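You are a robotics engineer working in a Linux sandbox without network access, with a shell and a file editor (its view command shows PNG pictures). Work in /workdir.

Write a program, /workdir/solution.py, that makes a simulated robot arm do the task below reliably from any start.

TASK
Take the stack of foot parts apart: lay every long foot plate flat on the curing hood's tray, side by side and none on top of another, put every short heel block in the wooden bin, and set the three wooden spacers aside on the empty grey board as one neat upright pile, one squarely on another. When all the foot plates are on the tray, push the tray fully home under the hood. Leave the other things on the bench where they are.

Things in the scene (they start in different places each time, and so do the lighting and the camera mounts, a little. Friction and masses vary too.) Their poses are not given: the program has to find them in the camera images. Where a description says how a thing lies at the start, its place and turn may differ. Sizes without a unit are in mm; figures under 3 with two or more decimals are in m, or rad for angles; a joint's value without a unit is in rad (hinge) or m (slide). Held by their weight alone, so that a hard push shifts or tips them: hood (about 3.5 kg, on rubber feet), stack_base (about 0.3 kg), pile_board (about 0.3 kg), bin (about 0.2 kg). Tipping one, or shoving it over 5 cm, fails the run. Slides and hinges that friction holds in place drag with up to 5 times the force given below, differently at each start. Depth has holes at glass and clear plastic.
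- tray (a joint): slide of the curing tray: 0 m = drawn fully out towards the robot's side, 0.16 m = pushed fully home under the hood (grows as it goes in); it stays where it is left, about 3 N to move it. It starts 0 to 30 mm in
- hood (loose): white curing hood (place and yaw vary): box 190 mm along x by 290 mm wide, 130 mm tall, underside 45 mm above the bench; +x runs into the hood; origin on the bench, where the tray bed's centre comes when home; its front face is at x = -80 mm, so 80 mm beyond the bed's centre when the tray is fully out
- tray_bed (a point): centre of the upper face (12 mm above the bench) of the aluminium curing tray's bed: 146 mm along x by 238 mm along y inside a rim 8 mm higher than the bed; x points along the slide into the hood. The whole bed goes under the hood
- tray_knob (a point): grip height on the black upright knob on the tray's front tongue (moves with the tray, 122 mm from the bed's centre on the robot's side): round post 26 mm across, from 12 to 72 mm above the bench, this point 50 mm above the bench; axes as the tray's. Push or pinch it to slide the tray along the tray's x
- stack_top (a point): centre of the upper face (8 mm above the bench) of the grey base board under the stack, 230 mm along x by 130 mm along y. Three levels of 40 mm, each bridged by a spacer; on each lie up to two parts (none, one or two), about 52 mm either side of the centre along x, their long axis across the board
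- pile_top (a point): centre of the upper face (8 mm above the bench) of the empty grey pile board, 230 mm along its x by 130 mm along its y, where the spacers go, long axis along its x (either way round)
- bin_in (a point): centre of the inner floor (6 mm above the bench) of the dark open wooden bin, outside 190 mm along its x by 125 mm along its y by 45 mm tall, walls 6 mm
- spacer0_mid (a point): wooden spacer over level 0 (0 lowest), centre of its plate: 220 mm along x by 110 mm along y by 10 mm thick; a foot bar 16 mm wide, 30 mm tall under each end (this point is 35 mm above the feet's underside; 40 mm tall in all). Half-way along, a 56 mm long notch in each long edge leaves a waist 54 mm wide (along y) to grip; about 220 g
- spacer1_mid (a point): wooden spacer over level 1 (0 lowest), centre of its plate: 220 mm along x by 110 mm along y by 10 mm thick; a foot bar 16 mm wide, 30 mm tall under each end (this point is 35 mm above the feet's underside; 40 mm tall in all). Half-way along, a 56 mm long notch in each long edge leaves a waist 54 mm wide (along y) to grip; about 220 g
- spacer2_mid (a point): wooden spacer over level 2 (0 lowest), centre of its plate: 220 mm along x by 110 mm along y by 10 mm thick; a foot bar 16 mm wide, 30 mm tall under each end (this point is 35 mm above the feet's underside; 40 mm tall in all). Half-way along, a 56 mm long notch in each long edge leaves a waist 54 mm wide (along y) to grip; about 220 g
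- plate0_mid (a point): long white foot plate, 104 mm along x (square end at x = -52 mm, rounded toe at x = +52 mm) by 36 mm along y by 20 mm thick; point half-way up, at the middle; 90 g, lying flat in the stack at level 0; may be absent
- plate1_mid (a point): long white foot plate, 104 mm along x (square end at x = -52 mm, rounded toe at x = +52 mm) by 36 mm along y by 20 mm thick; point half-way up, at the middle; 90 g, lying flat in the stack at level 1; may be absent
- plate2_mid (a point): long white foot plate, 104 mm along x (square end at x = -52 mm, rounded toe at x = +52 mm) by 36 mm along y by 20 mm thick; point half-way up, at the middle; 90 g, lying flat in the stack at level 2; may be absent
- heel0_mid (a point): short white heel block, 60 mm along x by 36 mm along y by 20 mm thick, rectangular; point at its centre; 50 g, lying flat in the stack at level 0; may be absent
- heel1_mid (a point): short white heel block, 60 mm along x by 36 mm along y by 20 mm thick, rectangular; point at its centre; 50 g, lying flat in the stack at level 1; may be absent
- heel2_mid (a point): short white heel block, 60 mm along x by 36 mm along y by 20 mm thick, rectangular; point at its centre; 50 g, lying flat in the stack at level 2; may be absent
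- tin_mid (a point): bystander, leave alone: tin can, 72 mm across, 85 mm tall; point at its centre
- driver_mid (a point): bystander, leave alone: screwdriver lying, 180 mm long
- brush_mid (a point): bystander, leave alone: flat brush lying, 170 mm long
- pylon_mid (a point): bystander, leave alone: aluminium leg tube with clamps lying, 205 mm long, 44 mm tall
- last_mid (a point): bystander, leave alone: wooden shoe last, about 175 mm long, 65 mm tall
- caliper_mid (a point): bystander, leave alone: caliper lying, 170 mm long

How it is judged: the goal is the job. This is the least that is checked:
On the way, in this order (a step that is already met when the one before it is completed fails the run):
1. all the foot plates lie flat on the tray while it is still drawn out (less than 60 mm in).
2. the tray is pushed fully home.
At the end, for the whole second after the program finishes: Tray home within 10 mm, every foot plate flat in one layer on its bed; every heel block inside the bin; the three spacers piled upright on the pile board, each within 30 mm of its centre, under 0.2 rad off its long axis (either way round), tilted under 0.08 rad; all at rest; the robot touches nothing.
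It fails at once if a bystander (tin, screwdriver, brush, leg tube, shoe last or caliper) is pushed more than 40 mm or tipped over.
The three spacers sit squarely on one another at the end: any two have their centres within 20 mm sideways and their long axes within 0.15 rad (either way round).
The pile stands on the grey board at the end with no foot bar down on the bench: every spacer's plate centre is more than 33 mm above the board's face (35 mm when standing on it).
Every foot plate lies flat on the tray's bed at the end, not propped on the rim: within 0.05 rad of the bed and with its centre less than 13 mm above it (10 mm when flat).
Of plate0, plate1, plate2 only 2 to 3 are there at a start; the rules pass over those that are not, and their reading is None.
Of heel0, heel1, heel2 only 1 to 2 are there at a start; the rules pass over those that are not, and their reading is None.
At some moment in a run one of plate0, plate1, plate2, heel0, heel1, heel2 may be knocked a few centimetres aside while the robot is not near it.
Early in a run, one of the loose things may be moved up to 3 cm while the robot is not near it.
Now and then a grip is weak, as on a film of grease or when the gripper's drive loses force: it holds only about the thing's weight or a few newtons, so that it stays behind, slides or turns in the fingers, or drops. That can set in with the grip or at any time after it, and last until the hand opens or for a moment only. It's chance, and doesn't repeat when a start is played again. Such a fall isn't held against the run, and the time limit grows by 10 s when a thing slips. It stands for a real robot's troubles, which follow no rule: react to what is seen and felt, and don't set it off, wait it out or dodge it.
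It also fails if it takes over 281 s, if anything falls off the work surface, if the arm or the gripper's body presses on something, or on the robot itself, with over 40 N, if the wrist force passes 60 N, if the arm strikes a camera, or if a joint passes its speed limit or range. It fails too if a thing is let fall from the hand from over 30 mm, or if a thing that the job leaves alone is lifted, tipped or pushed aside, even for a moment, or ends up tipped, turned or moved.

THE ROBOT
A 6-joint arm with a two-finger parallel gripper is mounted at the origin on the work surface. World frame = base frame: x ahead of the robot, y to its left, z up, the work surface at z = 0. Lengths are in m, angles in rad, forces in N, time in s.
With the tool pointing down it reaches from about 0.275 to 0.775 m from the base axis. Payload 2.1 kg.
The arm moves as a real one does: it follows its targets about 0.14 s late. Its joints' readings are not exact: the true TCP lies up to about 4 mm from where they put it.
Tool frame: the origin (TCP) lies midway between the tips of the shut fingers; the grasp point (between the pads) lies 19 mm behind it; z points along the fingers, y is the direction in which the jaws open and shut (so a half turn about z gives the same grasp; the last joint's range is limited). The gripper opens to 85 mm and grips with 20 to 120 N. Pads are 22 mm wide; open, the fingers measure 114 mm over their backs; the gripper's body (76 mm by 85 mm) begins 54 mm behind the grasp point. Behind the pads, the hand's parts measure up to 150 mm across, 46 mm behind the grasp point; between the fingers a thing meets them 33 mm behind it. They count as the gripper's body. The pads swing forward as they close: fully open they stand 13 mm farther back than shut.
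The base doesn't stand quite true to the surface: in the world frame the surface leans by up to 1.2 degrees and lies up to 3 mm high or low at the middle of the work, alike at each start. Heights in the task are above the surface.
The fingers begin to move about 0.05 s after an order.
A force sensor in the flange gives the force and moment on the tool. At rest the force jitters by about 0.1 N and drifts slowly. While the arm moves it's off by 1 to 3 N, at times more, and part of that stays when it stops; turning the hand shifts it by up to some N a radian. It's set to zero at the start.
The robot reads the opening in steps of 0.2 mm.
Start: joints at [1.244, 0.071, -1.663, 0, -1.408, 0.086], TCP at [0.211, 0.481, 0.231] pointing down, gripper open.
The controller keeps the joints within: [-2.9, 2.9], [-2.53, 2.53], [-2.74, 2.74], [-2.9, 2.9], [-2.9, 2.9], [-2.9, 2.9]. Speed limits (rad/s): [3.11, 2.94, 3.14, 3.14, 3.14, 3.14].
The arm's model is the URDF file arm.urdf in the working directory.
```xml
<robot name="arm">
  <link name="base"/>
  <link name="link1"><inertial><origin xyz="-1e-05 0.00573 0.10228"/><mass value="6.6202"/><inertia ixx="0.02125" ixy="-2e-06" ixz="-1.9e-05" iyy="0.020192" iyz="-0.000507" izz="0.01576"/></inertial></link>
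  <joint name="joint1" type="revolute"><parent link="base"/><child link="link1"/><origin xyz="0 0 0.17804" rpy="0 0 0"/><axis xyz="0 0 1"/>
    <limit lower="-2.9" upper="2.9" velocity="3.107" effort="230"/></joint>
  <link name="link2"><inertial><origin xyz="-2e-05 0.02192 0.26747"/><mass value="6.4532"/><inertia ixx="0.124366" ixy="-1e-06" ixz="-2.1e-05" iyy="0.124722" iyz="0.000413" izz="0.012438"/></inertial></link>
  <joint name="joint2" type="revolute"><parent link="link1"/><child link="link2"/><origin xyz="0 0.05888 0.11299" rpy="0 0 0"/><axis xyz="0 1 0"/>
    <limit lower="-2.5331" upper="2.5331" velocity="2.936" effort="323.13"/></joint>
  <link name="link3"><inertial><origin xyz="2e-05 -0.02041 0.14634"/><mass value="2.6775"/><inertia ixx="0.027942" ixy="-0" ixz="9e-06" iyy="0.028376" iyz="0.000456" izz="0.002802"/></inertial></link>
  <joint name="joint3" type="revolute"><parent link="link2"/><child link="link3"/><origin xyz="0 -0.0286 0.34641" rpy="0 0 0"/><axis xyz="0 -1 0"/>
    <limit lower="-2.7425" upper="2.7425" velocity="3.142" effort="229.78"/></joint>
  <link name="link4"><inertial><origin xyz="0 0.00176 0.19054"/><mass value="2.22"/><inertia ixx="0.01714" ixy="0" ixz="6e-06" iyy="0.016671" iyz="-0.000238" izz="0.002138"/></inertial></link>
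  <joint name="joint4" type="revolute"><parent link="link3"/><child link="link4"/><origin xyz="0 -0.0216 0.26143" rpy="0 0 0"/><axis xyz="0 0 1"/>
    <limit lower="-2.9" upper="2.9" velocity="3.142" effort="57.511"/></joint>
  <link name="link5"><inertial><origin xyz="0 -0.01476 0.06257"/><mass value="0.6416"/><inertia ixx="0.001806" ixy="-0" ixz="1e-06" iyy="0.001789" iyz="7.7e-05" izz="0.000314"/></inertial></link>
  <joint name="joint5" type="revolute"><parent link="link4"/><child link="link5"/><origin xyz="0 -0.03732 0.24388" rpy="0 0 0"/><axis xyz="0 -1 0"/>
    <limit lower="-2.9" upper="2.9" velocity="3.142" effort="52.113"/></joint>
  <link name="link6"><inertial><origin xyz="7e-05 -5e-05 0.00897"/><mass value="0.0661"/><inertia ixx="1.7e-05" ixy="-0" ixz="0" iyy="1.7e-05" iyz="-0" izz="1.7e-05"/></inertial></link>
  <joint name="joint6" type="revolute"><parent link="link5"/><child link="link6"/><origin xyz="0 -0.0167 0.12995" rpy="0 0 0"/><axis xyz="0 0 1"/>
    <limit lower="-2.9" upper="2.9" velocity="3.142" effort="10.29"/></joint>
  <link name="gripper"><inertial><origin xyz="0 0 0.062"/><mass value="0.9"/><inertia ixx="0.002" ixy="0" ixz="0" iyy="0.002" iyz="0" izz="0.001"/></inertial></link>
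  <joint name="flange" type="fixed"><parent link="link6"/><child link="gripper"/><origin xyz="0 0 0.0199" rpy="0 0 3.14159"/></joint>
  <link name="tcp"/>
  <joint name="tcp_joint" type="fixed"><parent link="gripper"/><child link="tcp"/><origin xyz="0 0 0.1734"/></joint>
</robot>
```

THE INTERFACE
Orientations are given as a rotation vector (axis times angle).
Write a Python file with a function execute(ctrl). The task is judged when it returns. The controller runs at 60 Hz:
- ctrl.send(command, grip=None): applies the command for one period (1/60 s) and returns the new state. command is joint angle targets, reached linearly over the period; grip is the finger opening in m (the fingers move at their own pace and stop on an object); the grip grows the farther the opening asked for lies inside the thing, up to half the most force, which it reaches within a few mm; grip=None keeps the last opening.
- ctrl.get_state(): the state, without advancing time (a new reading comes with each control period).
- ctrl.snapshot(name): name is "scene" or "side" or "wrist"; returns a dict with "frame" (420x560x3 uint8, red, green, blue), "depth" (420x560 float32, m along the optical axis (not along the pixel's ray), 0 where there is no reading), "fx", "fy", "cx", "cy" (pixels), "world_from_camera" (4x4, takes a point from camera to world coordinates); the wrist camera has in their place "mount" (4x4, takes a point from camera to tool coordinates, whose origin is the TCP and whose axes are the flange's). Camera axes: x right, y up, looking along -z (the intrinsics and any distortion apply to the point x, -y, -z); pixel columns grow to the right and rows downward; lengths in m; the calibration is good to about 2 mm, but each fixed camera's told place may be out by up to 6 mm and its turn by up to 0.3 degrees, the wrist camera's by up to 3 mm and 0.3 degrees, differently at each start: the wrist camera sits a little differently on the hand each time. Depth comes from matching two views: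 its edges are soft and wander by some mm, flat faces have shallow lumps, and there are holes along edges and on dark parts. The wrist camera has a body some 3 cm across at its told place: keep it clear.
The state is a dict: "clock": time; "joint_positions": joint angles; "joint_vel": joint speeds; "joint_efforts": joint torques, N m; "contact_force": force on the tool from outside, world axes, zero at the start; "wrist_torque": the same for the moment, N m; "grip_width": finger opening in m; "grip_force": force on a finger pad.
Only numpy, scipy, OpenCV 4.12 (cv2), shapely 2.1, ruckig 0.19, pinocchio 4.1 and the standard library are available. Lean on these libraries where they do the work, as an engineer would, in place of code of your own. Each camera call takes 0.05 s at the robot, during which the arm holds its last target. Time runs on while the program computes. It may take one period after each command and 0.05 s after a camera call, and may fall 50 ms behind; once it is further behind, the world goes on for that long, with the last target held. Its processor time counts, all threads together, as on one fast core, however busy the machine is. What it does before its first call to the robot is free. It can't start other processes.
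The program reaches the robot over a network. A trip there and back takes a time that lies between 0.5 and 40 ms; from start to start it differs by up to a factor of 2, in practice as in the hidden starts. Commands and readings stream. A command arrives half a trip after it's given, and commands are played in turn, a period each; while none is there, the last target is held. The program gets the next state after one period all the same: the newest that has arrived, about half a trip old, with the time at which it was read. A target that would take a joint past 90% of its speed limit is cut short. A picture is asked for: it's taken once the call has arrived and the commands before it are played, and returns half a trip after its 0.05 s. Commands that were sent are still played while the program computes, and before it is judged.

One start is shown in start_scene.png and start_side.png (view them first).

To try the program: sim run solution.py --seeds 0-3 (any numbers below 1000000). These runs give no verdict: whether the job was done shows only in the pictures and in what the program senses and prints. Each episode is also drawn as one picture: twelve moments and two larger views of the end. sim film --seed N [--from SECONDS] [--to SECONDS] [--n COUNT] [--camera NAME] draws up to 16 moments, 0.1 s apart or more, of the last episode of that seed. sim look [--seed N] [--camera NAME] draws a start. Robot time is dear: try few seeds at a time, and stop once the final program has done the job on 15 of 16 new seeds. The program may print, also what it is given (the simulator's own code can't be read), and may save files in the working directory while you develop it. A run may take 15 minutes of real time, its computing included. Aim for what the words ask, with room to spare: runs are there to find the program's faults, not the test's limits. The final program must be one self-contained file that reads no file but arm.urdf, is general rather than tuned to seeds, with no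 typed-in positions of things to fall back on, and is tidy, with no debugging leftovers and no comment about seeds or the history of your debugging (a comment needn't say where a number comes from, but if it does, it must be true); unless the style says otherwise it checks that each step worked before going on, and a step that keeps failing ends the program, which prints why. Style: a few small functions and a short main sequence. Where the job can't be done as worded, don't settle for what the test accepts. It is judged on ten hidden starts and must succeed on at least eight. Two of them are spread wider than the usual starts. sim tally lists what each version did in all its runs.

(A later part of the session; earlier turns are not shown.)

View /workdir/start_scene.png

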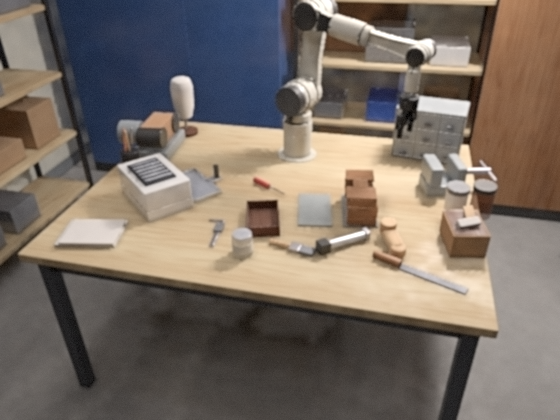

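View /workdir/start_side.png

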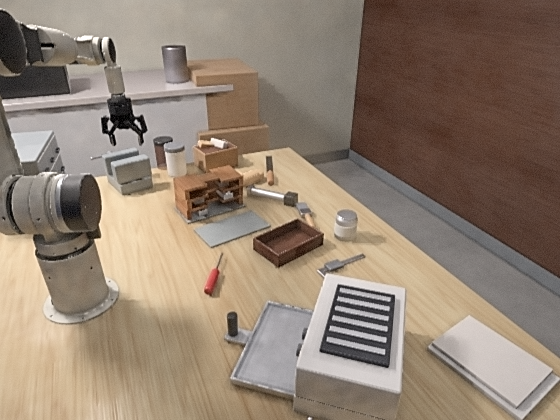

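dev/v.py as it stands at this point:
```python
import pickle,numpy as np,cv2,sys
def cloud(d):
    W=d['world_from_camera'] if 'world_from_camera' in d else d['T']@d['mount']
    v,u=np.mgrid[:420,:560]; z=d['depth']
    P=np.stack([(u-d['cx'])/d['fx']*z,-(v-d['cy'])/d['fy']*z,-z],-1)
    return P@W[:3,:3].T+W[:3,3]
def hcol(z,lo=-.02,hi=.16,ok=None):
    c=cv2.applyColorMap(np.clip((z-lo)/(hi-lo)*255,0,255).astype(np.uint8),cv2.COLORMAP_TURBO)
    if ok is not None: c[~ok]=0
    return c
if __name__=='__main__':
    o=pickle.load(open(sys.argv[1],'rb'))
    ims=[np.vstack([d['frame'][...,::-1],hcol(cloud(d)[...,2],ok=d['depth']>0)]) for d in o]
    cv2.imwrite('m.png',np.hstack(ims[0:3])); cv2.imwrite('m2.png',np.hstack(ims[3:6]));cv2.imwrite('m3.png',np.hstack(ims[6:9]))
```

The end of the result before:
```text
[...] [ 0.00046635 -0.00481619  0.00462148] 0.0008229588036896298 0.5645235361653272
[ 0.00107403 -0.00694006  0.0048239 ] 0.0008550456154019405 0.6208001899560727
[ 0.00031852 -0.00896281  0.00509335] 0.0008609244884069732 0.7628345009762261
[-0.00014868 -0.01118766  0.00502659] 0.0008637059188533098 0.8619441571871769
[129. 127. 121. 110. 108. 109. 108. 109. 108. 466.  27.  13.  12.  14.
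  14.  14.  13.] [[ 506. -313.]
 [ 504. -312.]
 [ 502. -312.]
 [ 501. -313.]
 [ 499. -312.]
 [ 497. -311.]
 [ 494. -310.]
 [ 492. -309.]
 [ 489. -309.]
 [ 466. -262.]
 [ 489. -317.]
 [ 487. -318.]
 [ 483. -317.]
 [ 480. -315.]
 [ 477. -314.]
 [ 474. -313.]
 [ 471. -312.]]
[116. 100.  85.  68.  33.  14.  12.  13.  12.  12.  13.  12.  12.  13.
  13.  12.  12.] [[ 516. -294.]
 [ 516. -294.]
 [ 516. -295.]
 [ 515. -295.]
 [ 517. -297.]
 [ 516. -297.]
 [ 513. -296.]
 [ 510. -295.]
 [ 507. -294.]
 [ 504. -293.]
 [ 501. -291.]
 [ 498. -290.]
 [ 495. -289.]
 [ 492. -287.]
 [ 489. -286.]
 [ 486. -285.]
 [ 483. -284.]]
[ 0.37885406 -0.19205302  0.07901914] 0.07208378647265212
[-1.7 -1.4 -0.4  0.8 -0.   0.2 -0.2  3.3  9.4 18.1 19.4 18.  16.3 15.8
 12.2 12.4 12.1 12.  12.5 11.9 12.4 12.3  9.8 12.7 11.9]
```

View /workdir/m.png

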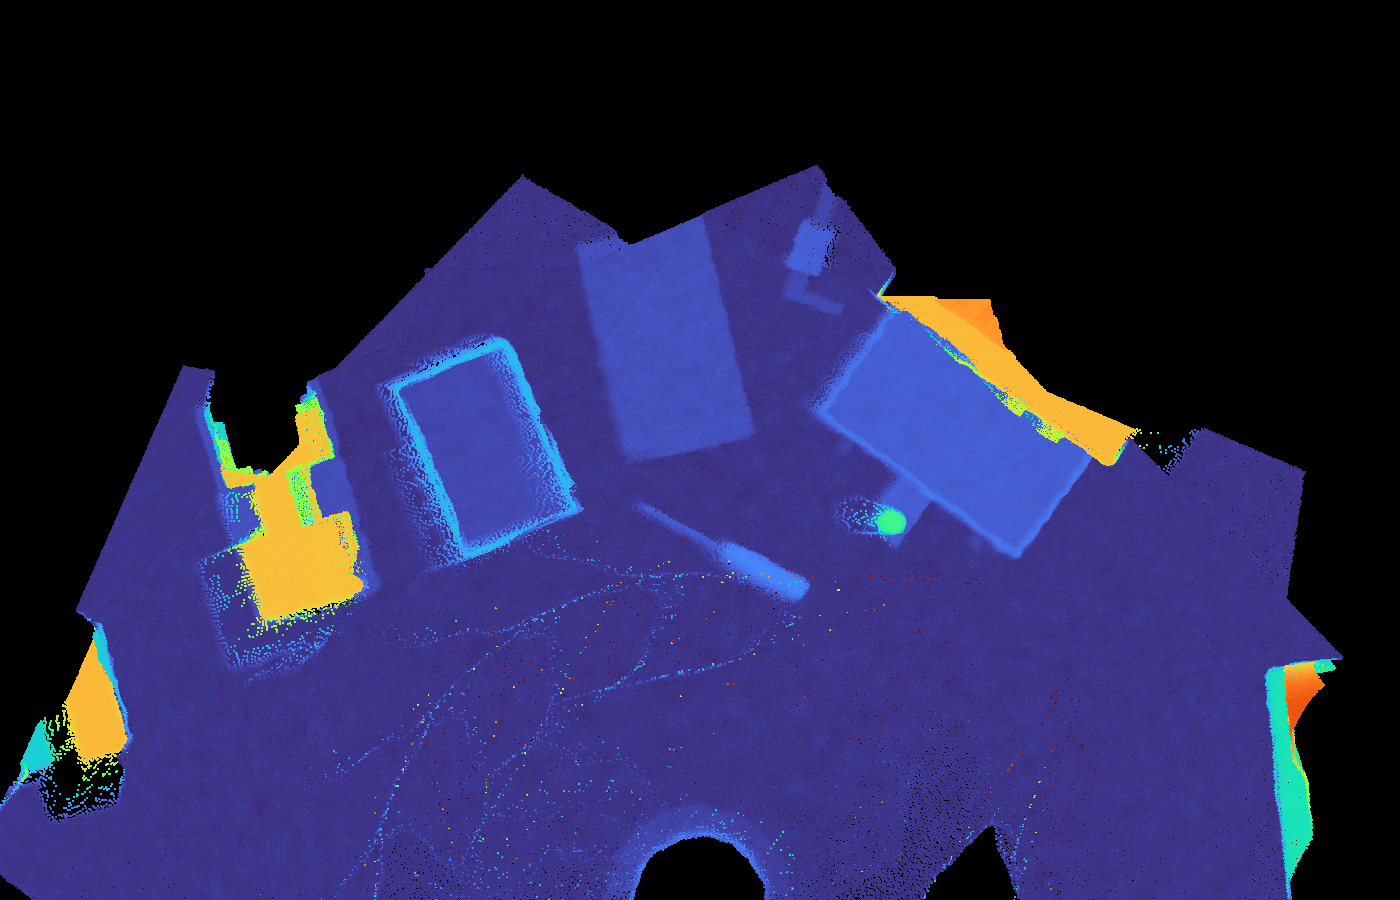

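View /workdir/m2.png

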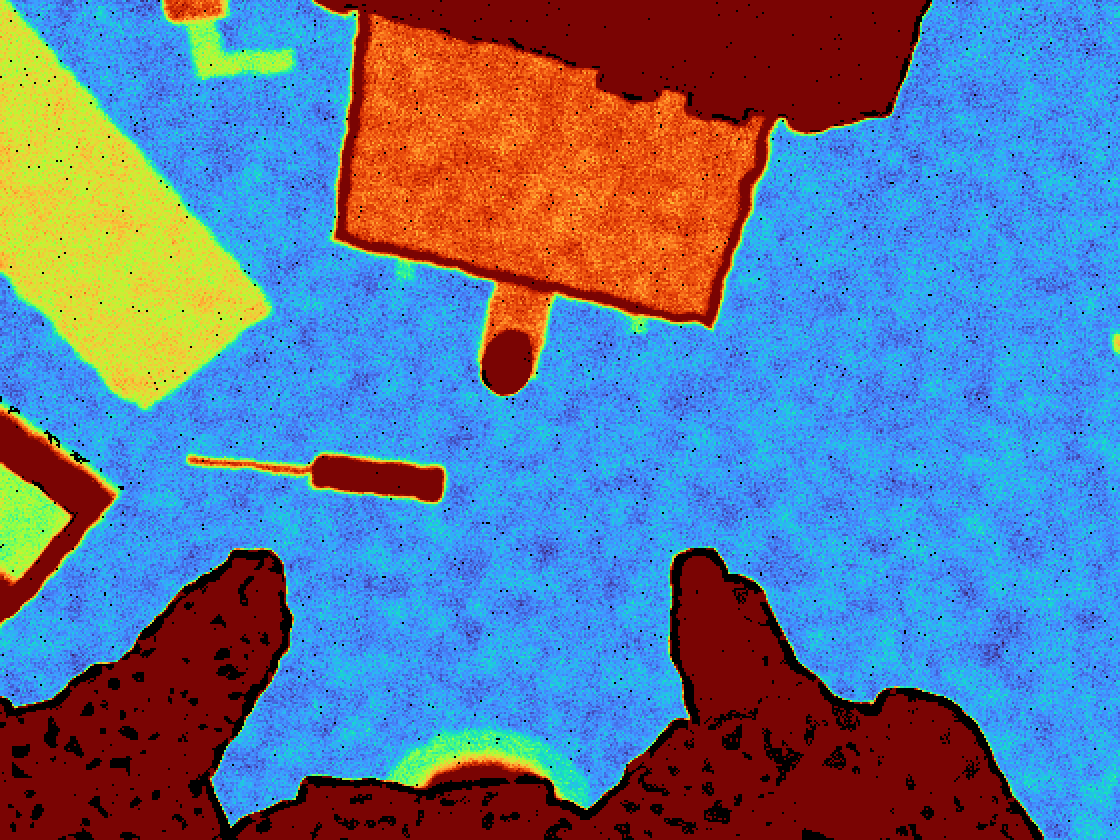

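```bash
cd /workdir; cat > solution.py <<'E'
"""Take the stack of foot parts apart: plates on the curing tray, heels in the bin, spacers in a pile.

Everything is measured with the wrist camera's depth. Poses are 4x4 matrices with the world's x and y
and with z as the height above the bench; a thing's pose is the centre of its upper face, x along it.
"""
from collections import namedtuple

import cv2
import numpy as np
import pinocchio as pin
import ruckig
import shapely
from scipy.spatial.transform import Rotation
from shapely.geometry import LineString, Point, box

PERIOD = 1 / 60
TRIES = 5
JOINT_RANGE = np.array([2.9, 2.53, 2.74, 2.9, 2.9, 2.9]) - 0.06
JOINT_SPEED = np.array([1.3, 1.3, 1.3, 1.8, 1.8, 2.2])
OPEN, FINGER = 0.085, 0.0145                      # widest opening, thickness of a finger
BOARD, BED, BIN_FLOOR, LEVEL = 0.008, 0.012, 0.006, 0.040
KNOB_TO_BED, TRAVEL = 0.122, 0.160
LEAN = 0.2                                        # the hand leans back to keep the camera off the hood
CELL, EXTENT = 0.01, 1.2                          # grid of the obstacle map

# grip: width between the jaws; bite: how far the finger tips reach below the upper face
Kind = namedtuple("Kind", "name length width height grip bite lean")
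SPACER = Kind("spacer", 0.220, 0.110, 0.040, 0.054, 0.019, 0.0)
PLATE = Kind("plate", 0.104, 0.036, 0.020, 0.036, 0.013, LEAN)
HEEL = Kind("heel", 0.060, 0.036, 0.020, 0.036, 0.013, LEAN)
Thing = namedtuple("Thing", "kind pose")


def rect(length, width):
    return box(-length / 2, -width / 2, length / 2, width / 2)


def around(shape, width=0.012):
    return shape.buffer(width, join_style="mitre") - shape


# What the fixtures look like from above: (region, lowest height, greatest height).
WAISTED = rect(0.220, 0.110) - (rect(0.056, 0.110) - rect(0.056, 0.054))
HOOD_FRONT = box(-0.080, -0.145, -0.020, 0.145)
KNOB = Point(0, 0).buffer(0.013)
SHAPES = {
    "stack": [(WAISTED, 0.118, 0.138), (around(WAISTED), -1, 0.118)],
    "board": [(rect(0.230, 0.130), 0.004, 0.012), (around(rect(0.230, 0.130)), -1, 0.004)],
    "bin": [(around(rect(0.178, 0.113), 0.006), 0.030, 0.052), (rect(0.168, 0.103), 0.003, 0.030),
            (around(rect(0.194, 0.129)), -1, 0.030)],
    "hood": [(HOOD_FRONT, 0.118, 0.150), (around(HOOD_FRONT) & box(-1, -1, -0.020, 1), -1, 0.118)],
    "knob": [(KNOB, 0.055, 0.082), (around(KNOB), -1, 0.055)],
}


class Failure(Exception):
    """A step that cannot be done; the message says why."""


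# ---------------------------------------------------------------- geometry

def frame(x=0.0, y=0.0, z=0.0, yaw=0.0, pitch=0.0):
    pose = np.eye(4)
    pose[:3, :3] = Rotation.from_euler("ZY", [yaw, pitch]).as_matrix()
    pose[:3, 3] = x, y, z
    return pose


def hand(x, y, z, yaw=0.0, lean=0.0):
    """Tool pose with the fingers down and the camera towards yaw, leaning away from that side."""
    return frame(x, y, z, yaw, -lean) @ np.diag([1.0, -1.0, -1.0, 1.0])


def raised(pose, dz):
    return frame(z=dz) @ pose


def heading(pose):
    return np.arctan2(pose[1, 0], pose[0, 0])


def tilt(pose):
    return np.arccos(min(1.0, abs(pose[2, 2])))


def apart(a, b):
    return np.linalg.norm(a[:2, 3] - b[:2, 3])


def local(pose, points):
    return (points - pose[:3, 3]) @ pose[:3, :3]


def fit_bench(points):
    """Coefficients of z = a x + b y + c for the plane that most of the low points lie on."""
    low = points[np.abs(points[:, 2]) < 0.025][::15]
    rows = np.c_[low[:, :2], np.ones(len(low))]
    keep = np.ones(len(low), bool)
    for margin in (0.004, 0.002, 0.001, 0.001, 0.001, 0.002, 0.002, 0.002):
        plane = np.linalg.lstsq(rows[keep], low[keep, 2], rcond=None)[0]
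        error = low[:, 2] - rows @ plane
        keep = (error < margin) & (error > -0.01)
    return plane


# ---------------------------------------------------------------- the robot

class Robot:
    """Straight-line motion, the gripper and the wrist camera, with a coarse map of what stands where."""

    def __init__(self, ctrl):
        self.model = pin.buildModelFromUrdf("arm.urdf")
        self.data = self.model.createData()
        self.tcp = self.model.getFrameId("tcp")
        self.bench = np.zeros(3)
        self.heights = np.zeros((round(2 * EXTENT / CELL),) * 2)
        self.holding = False
        self.ctrl = ctrl
        self.state = ctrl.get_state()
        self.target = np.array(self.state["joint_positions"])

    def fk(self, q):
        pin.framesForwardKinematics(self.model, self.data, q)
        pose = self.data.oMf[self.tcp].homogeneous.copy()
        pose[2, 3] -= self.bench @ [*pose[:2, 3], 1]
        return pose

    def ik(self, pose, q=None):
        """Joint angles for a tool pose, elbow up, or None if it is out of reach."""
        if q is None:
            bearing = np.arctan2(pose[1, 3], pose[0, 3])
            q = np.array([bearing, 0.3, -1.7, 0, -1.1, (bearing - heading(pose) + np.pi) % (2 * np.pi) - np.pi])
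        for _ in range(40):
            now = self.fk(q)
            error = np.r_[pose[:3, 3] - now[:3, 3], pin.log3(pose[:3, :3] @ now[:3, :3].T)]
            if np.linalg.norm(error) < 1e-5:
                return q if np.all(np.abs(q) < JOINT_RANGE) else None
            jacobian = pin.computeFrameJacobian(self.model, self.data, q, self.tcp, pin.LOCAL_WORLD_ALIGNED)
            q = q + np.clip(np.linalg.solve(jacobian, error), -0.3, 0.3)
        return None

    @property
    def pose(self):
        return self.fk(self.target)

    @property
    def dropped(self):
        return self.holding and self.state["grip_width"] < 0.012

    def step(self, q, grip=None):
        self.target = np.array(q)
        self.state = self.ctrl.send(self.target, grip)

    def settle(self):
        for tick in range(40):
            self.step(self.target)
            if tick > 5 and np.abs(self.state["joint_vel"]).max() < 0.01:
                break

    def move(self, goal, speed=0.6, force=20.0):
        """Go straight to goal. Stop and return False on meeting the given force or losing the load."""
        q0, q1, start = self.target, self.ik(goal), self.pose[:3, 3]
        if q1 is None:
            raise Failure(f"{np.round(goal[:3, 3], 3)} is out of reach")
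        way = goal[:3, 3] - start
        length, turn = np.linalg.norm(way) + 1e-6, np.max(np.abs(q1 - q0) / JOINT_SPEED) + 1e-6
        plan, profile = ruckig.InputParameter(1), ruckig.Trajectory(1)
        plan.target_position = [1.0]
        plan.max_velocity = [min(speed / length, 1 / turn)]
        plan.max_acceleration = [min((0.9 if self.holding else 1.8) / length, 3 / turn)]
        plan.max_jerk = [8 * plan.max_acceleration[0]]
        ruckig.Ruckig(1).calculate(plan, profile)
        tare = np.array(self.state["contact_force"])
        for time in np.arange(PERIOD, profile.duration + PERIOD, PERIOD):
            share = profile.at_time(time)[0][0]
            pose = self.fk(q0 + share * (q1 - q0))
            pose[:3, 3] = start + share * way
            q = self.ik(pose, self.target)
            if q is None:
                raise Failure(f"the way to {np.round(goal[:3, 3], 3)} leaves the arm's reach")
            self.step(q)
            if (tare - self.state["contact_force"]) @ way / length > force:
                self.target = np.array(self.state["joint_positions"])
                self.settle()
                return False
            if self.dropped:
                break
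        self.settle()
        return not self.dropped

    def travel(self, goal, radius=0.08, clearance=0.03):
        """Go to goal, or to above it, staying clear of all that stands within radius of the way."""
        start = self.pose
        cells = np.argwhere(self.heights > 0.005)
        lane = LineString([start[:2, 3], goal[:2, 3]]).buffer(radius)
        inside = shapely.contains_xy(lane, (cells + 0.5) * CELL - EXTENT)
        safe = self.heights[tuple(cells[inside].T)].max(initial=0) + clearance
        stops = [raised(start, safe - start[2, 3])] if start[2, 3] < safe else []
        return all(self.move(stop) for stop in stops + [raised(goal, max(0, safe - goal[2, 3]))])

    def grip(self, width):
        """Move the fingers and wait until they stand still."""
        widths = []
        while len(widths) < 14 or (np.ptp(widths[-6:]) > 0.0005 and len(widths) < 120):
            self.step(self.target, width)
            widths.append(self.state["grip_width"])

    def snapshot(self):
        """The wrist camera's points in tool coordinates, its depth and its colours."""
        shot = self.ctrl.snapshot("wrist")
        depth = cv2.medianBlur(shot["depth"], 5)
        row, column = np.indices(depth.shape)
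        rays = np.dstack([(column - shot["cx"]) / shot["fx"], (shot["cy"] - row) / shot["fy"], -np.ones(depth.shape)])
        mount = np.array(shot["mount"])
        return (rays * depth[..., None]) @ mount[:3, :3].T + mount[:3, 3], depth, shot

    def look(self, spot, distance=0.40):
        """View of the place below spot, taken from the given distance above it."""
        x, y, z = spot[:3, 3]
        radius, bearing = np.clip(np.hypot(x, y), 0.36, 0.80), np.arctan2(y, x)
        self.travel(frame(yaw=bearing) @ hand(radius - 0.02, -0.0, z + distance - 0.155, lean=LEAN))
        points, depth, shot = self.snapshot()
        pose = self.fk(np.array(self.state["joint_positions"]))
        view = View(points @ pose[:3, :3].T + pose[:3, 3], depth, shot)
        cells = tuple(((view.points[:, :2] + EXTENT) / CELL).astype(int).T)
        self.heights[cells] = 0
        np.maximum.at(self.heights, cells, view.points[:, 2])
        return view


# ---------------------------------------------------------------- seeing

class View:
    """One depth picture as points above the bench, without the hand and the smear along edges."""

    def __init__(self, xyz, depth, shot):
        near = cv2.dilate(((depth > 0) & (depth < 0.2)).astype(np.uint8), np.ones((13, 13)))
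        void = cv2.dilate((depth == 0).astype(np.uint8), np.ones((3, 3)))
        self.valid = (near + void == 0) & (np.abs(xyz[..., :2]).max(axis=2) < EXTENT)
        self.bench = fit_bench(xyz[self.valid])
        xyz[..., 2] -= xyz[..., :2] @ self.bench[:2] + self.bench[2]
        self.slope = np.hypot(*np.gradient(cv2.blur(xyz[..., 2], (3, 3)))) * shot["fx"] / np.maximum(depth, 0.1)
        self.xyz, self.colour = xyz, shot["frame"]
        self.points = xyz[self.valid & (self.slope < 5)]

    def faces(self):
        """Pose, length, width and colour saturation of each smooth raised face."""
        smooth = self.valid & (self.slope < 0.9) & (self.xyz[..., 2] > 0.015)
        count, labels, stats, _ = cv2.connectedComponentsWithStats(smooth.astype(np.uint8), connectivity=4)
        saturation = cv2.cvtColor(self.colour, cv2.COLOR_RGB2HSV)[..., 1] / 255
        for label in np.flatnonzero(stats[1:, cv2.CC_STAT_AREA] > 150) + 1:
            core = labels == label
            centre = self.xyz[core].mean(axis=0)
            normal = np.linalg.eigh(np.cov(self.xyz[core].T))[1][:, 0]
            plane = frame(*centre)
            plane[:3, :3] = Rotation.align_vectors(normal * np.sign(normal[2]), [0, 0, 1])[0].as_matrix()
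            points = local(plane, self.xyz[cv2.dilate(core.astype(np.uint8), np.ones((7, 7))) > 0])
            middle, size, angle = cv2.minAreaRect(points[np.abs(points[:, 2]) < 0.005, :2].astype(np.float32))
            pose = plane @ frame(*middle, yaw=np.radians(angle + 90 * (size[1] > size[0])))
            yield pose, max(size), min(size), np.median(saturation[core])

    def things(self, *kinds):
        """The spacers or parts that lie fully in view, highest first."""
        found = [Thing(kind, pose) for pose, length, width, saturation in self.faces() for kind in kinds
                 if abs(length - kind.length) < 0.012 and abs(width - kind.width) < 0.008
                 and (kind is SPACER or saturation < 0.25)]
        return sorted(found, key=lambda thing: -thing.pose[2, 3])


def match(points, name, guess, reach, turns, cell, ceiling=np.inf):
    """Best pose of a fixture's shape within reach of guess. Points above the ceiling count as unseen."""
    half = int(0.18 / cell)
    size = 2 * (half + int(reach / cell)) + 1
    index = np.round((points[:, :2] - guess[:2, 3]) / cell).astype(int) + size // 2
    keep = np.all((index >= 0) & (index < size), axis=1) & (points[:, 2] < ceiling)
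    heights = np.full((size, size), np.nan, np.float32)
    heights[tuple(index[keep].T)] = points[keep, 2]
    grid = (np.indices((2 * half + 1,) * 2) - half) * cell
    scores = np.zeros((len(turns), size - 2 * half, size - 2 * half), np.float32)
    for region, low, high in SHAPES[name]:
        votes = np.where((heights > low) & (heights <= high), 1, np.isnan(heights) - 1.0).astype(np.float32)
        mask = shapely.contains_xy(region, *grid).astype(np.float32)
        for score, turn in zip(scores, turns):
            spin = cv2.getRotationMatrix2D((half, half), np.degrees(heading(guess) + turn), 1)
            score += cv2.matchTemplate(votes, cv2.warpAffine(mask, spin, mask.shape), cv2.TM_CCORR) / mask.sum()
    best, *offset = np.unravel_index(scores.argmax(), scores.shape)
    x, y = guess[:2, 3] + (np.array(offset) + half - size // 2) * cell
    print("   match", name, round(scores.max() / len(SHAPES[name]), 2), np.round([x, y, heading(guess) + turns[best]], 3))
    if scores.max() < 0.3 * len(SHAPES[name]):
        raise Failure(f"cannot find the {name}")
    return frame(x, y, yaw=heading(guess) + turns[best])
E
cat > dev/rec.py <<'E'
import pickle, time, numpy as np
class Rec:
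    def __init__(s,c): s.c=c; s.shots=[]; s.log=[]; s.last=None
    def get_state(s): s.last=s.c.get_state(); return s.last
    def send(s,q,grip=None):
        st=s.c.send(q,grip); s.last=st; s.log.append((st,np.array(q),grip)); return st
    def snapshot(s,n):
        d=s.c.snapshot(n); e=dict(d); e['state']=s.last; e['name']=n; s.shots.append(e); return d
    def save(s):
        n=f'data/run_{int(time.time()*10)%10**7}.pkl'
        for e in s.shots: e['depth']=e['depth'].copy()
        pickle.dump((s.shots,s.log),open(n,'wb')); print('saved',n)
E
cat > dev/survey_main.py <<'E'

def execute(ctrl):
    ctrl=Rec(ctrl)
    try:
        r=Robot(ctrl)
        views=[r.look(frame(yaw=b)@frame(0.58),0.55) for b in (0.9,0.45,0,-0.45,-0.9)]
        for v in views: print(np.round(v.bench,4))
        r.bench=np.mean([v.bench for v in views],axis=0)
        pts=np.vstack([v.points for v in views])
        P={}
        for n in ('hood','bin','stack','board'):
            P[n]=match(pts,n,frame(0.4),0.7,np.arange(-np.pi,np.pi,.08) if n=='hood' else np.arange(-np.pi/2,np.pi/2,.08),.005)
        print(r.state['clock'])
        for n in ('hood','bin','stack','board'):
            v=r.look(P[n]@frame(-.15 if n=='hood' else 0,0,.128 if n=='stack' else 0.05 if n=='hood' else 0))
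            print(np.round(v.bench,4))
            P[n]=match(v.points,n,P[n],.045,np.arange(-.15,.151,.01),.002)
        r.grip(0)
        b=np.arctan2(P['board'][1,3],P['board'][0,3])
        r.travel(hand(*P['board'][:2,3],.03,b))
        r.move(hand(*P['board'][:2,3],-.002,b),0.015,5)
        print('touch',r.pose[2,3]-BOARD, r.state['contact_force'])
        r.move(raised(r.pose,.1))
    finally: ctrl.save()
E
cat solution.py dev/rec.py dev/survey_main.py > dev/t.py; time sim run dev/t.py --seeds 2-3
```

```text
seed 2: ran (17.57 s, 1.16 s of it while the program computed)
  peaks (forces smoothed over 0.04 s; joint_speed as a share of its limit): {'wrist_N': 23.91, 'joint_speed': 0.36}
  printed:
    [-0.0007 -0.0047  0.0048]
    [ 0.0005 -0.0074  0.005 ]
    [ 0.0009 -0.01    0.0049]
    [ 0.     -0.0124  0.0049]
    [-0.0019 -0.0144  0.0049]
       match hood 0.72 [ 0.59  -0.385 -0.742]
       match bin 0.79 [0.555 0.005 0.349]
       match stack 0.73 [0.475 0.2   0.189]
       match board 0.93 [0.375 0.405 0.109]
    5.6417
    [-0.0001 -0.0129 -0.0027]
       match hood 0.7 [ 0.588 -0.387 -0.732]
    [ 0.0007 -0.0099  0.0001]
       match bin 0.69 [0.553 0.005 0.319]
    [ 0.001  -0.0074  0.0018]
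       match stack 0.52 [0.475 0.194 0.149]
    [-0.0004 -0.0053  0.0037]
       match board 0.95 [0.373 0.403 0.149]
    touch 0.0014491019063430852 [-4.77212259 -4.25880473 21.9551668 ]
    saved data/run_2176744.pkl
seed 3: ran (18.21 s, 1.16 s of it while the program computed)
  peaks (forces smoothed over 0.04 s; joint_speed as a share of its limit): {'wrist_N': 19.6, 'joint_speed': 0.39}
  printed:
    [-0.005  -0.0032  0.0053]
    [-0.0026 -0.004   0.0053]
    [-0.0007 -0.0057  0.0054]
    [ 0.0003 -0.0077  0.0055]
    [ 0.0006 -0.0103  0.0054]
       match hood 0.72 [ 0.57  -0.39  -0.662]
       match bin 0.72 [ 0.465 -0.045  0.429]
       match stack 0.67 [0.445 0.425 0.269]
       match board 0.92 [0.615 0.265 0.269]
    5.6917
    [ 0.0008 -0.0086 -0.0008]
       match hood 0.7 [ 0.57  -0.392 -0.652]
    [-0.0002 -0.0059  0.0007]
       match bin 0.7 [ 0.469 -0.043  0.439]
    [-0.0042 -0.0035  0.0032]
       match stack 0.52 [0.441 0.421 0.279]
    [-0.0025 -0.004   0.0031]
       match board 0.9 [0.611 0.265 0.279]
    touch 0.00027309450999288623 [-4.00559107 -3.81582281 18.62171539]
    saved data/run_2176751.pkl
seed 2 drawn, picture: /workdir/pics/film_3_2.png
seed 3 drawn, picture: /workdir/pics/film_3_3.png
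2 run

real	0m22.294s
user	0m0.015s
sys	0m0.016s
```

```bash
cd /workdir; cat > dev/show.py <<'E'
import sys,pickle; sys.path[:0]=['.','dev']
import numpy as np, cv2, solution as S
from v import hcol
class C:
    def get_state(s): return {'joint_positions':np.zeros(6)}
    def snapshot(s,n): return s.shot
c=C(); R=S.Robot(c)
def view(shot):
    c.shot=shot; p,d,sh=R.snapshot(); T=R.fk(np.array(shot['state']['joint_positions']))
    return S.View(p@T[:3,:3].T+T[:3,3],d,sh),T
def draw(shot,i,verbose=True):
    im=shot['frame'][...,::-1].copy()
    try:
        v,T=view(shot)
        h=hcol(v.xyz[...,2],-.01,.15,v.valid); h[v.slope>.9]//=2
        for f in v.faces():
            pose,l,w=f[:3]
            if verbose and l>.025 and l<.26: print(i,np.round(pose[:3,3]*1000),'yaw %.2f tilt %.2f  %.0f x %.0f'%(S.heading(pose),S.tilt(pose),l*1000,w*1000),np.round(f[3:],2))
            W=np.linalg.inv(T@shot['mount']); q=np.array([[a*l/2,b*w/2,0,1] for a,b in((1,1),(1,-1),(-1,-1),(-1,1))])@pose.T
            q[:,2]+=q[:,:2]@v.bench[:2]+v.bench[2]; q=q@W.T
            uv=np.c_[shot['cx']+shot['fx']*q[:,0]/-q[:,2],shot['cy']-shot['fy']*q[:,1]/-q[:,2]]
            cv2.polylines(im,[uv.round().astype(np.int32)],True,(0,255,0),1)
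    except Exception as e:
        h=hcol(shot['depth'],.08,.3,shot['depth']>0)
    cv2.putText(im,'%d t=%.1f'%(i,shot['state']['clock']),(5,20),0,.6,(0,255,255),2)
    return im,h
if __name__=='__main__':
    shots,log=pickle.load(open(sys.argv[1],'rb'))
    idx=eval(sys.argv[2]) if len(sys.argv)>2 else range(len(shots))
    ims=[draw(shots[i],i,len(idx)<=6) for i in idx]
    if len(ims)<=6: ims=[np.vstack(x) for x in ims]; n=3
    else: ims=[cv2.resize(x[0],None,fx=.5,fy=.5,interpolation=cv2.INTER_AREA) for x in ims]; n=7
    while len(ims)%n and len(ims)>n: ims.append(ims[0]*0)
    cv2.imwrite(sys.argv[3] if len(sys.argv)>3 else 'm.png',np.vstack([np.hstack(ims[i:i+n]) for i in range(0,len(ims),n)]))
E
python3 dev/show.py data/run_2176744.pkl "[1,2,3,5,6,7]"
```

View /workdir/m.png

```text
1 [554. 653.  68.] yaw 0.20 tilt 1.41  76 x 15 [0.5]
1 [646. 456.  42.] yaw 0.45 tilt 0.09  112 x 48 [0.37]
1 [728. 322.  34.] yaw 2.42 tilt 0.20  162 x 34 [0.08]
1 [794. 247.  43.] yaw 2.02 tilt 0.07  48 x 22 [0.1]
1 [795.  -5.  84.] yaw 0.56 tilt 0.00  68 x 54 [0.07]
1 [730.  87.  18.] yaw 1.24 tilt 0.01  167 x 42 [0.07]
1 [569. 426.  65.] yaw 0.66 tilt 0.02  56 x 53 [0.37]
1 [475. 194. 128.] yaw 0.14 tilt 0.00  223 x 112 [0.44]
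1 [560. -49.  41.] yaw 0.02 tilt 0.01  198 x 68 [0.41]
1 [ 457. -239.   17.] yaw 0.45 tilt 0.01  252 x 96 [0.11]
2 [807. 257.  44.] yaw 2.47 tilt 0.04  47 x 45 [0.1]
2 [790.  -9.  85.] yaw 1.56 tilt 0.01  70 x 48 [0.07]
2 [725. 319.  32.] yaw 2.40 tilt 0.35  162 x 33 [0.07]
2 [ 620. -290.  130.] yaw 0.10 tilt 0.00  241 x 118 [0.1]
2 [729.  87.  19.] yaw 1.22 tilt 0.02  168 x 41 [0.07]
2 [ 619. -313.  141.] yaw 0.11 tilt 0.02  111 x 53 [0.03]
2 [519. 202. 128.] yaw 0.16 tilt 0.00  134 x 114 [0.41]
2 [548. 151.  48.] yaw 0.17 tilt 0.35  72 x 15 [0.43]
2 [446. 145.  88.] yaw 0.54 tilt 0.01  125 x 33 [0.45]
2 [409. 138. 128.] yaw 2.90 tilt 0.02  84 x 41 [0.43]
2 [382. -76.  24.] yaw 1.30 tilt 0.24  72 x 22 [0.56]
3 [ 603. -402.  142.] yaw 0.84 tilt 0.00  200 x 132 [0.04]
3 [792. -19.  85.] yaw 2.59 tilt 0.01  64 x 40 [0.07]
3 [715.  55.  19.] yaw 1.12 tilt 0.03  104 x 38 [0.33]
3 [ 396. -374.   16.] yaw 2.01 tilt 0.02  142 x 57 [0.07]
3 [ 456. -230.   16.] yaw 0.83 tilt 0.27  189 x 17 [0.07]
3 [547.  60.  39.] yaw 0.34 tilt 0.68  124 x 15 [0.46]
3 [521. 165.  48.] yaw 2.86 tilt 0.04  136 x 44 [0.43]
3 [380. -83.  24.] yaw 1.35 tilt 0.25  91 x 24 [0.55]
3 [496. 175.  87.] yaw 3.13 tilt 0.14  37 x 22 [0.44]
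5 [ 582. -382.  142.] yaw 0.92 tilt 0.01  204 x 84 [0.04]
5 [ 478. -291.   18.] yaw 0.85 tilt 0.00  254 x 134 [0.06]
5 [610. -39.  43.] yaw 0.38 tilt 0.01  110 x 15 [0.39]
5 [520.  54.  42.] yaw 0.30 tilt 0.49  68 x 13 [0.38]
5 [381. -85.  24.] yaw 1.30 tilt 0.28  89 x 21 [0.53]
6 [728.  87.  19.] yaw 1.19 tilt 0.02  170 x 43 [0.07]
6 [509. 182. 128.] yaw 3.03 tilt 0.00  169 x 72 [0.4]
6 [546. 153.  48.] yaw 0.16 tilt 0.07  71 x 16 [0.42]
6 [564. 158.  88.] yaw 0.14 tilt 0.04  34 x 19 [0.45]
6 [479. 172.  48.] yaw 0.14 tilt 0.07  46 x 15 [0.48]
6 [472. 173.  88.] yaw 0.13 tilt 0.03  55 x 22 [0.44]
6 [464. -18.  43.] yaw 1.75 tilt 0.07  116 x 21 [0.35]
6 [385. -66.  23.] yaw 1.33 tilt 0.26  53 x 21 [0.56]
7 [614. 443.  44.] yaw 0.39 tilt 0.14  52 x 42 [0.37]
7 [676. 349.  29.] yaw 2.12 tilt 0.37  50 x 19 [0.07]
7 [730.  87.  18.] yaw 1.18 tilt 0.01  167 x 45 [0.08]
7 [788. -14.  85.] yaw 1.94 tilt 0.00  68 x 41 [0.07]
7 [569. 427.  64.] yaw 0.40 tilt 0.03  55 x 55 [0.37]
7 [475. 194. 128.] yaw 0.15 tilt 0.00  223 x 113 [0.43]
7 [557. -57.  41.] yaw 0.15 tilt 0.02  163 x 34 [0.38]
7 [378. -82.  24.] yaw 1.27 tilt 0.10  88 x 20 [0.56]
```

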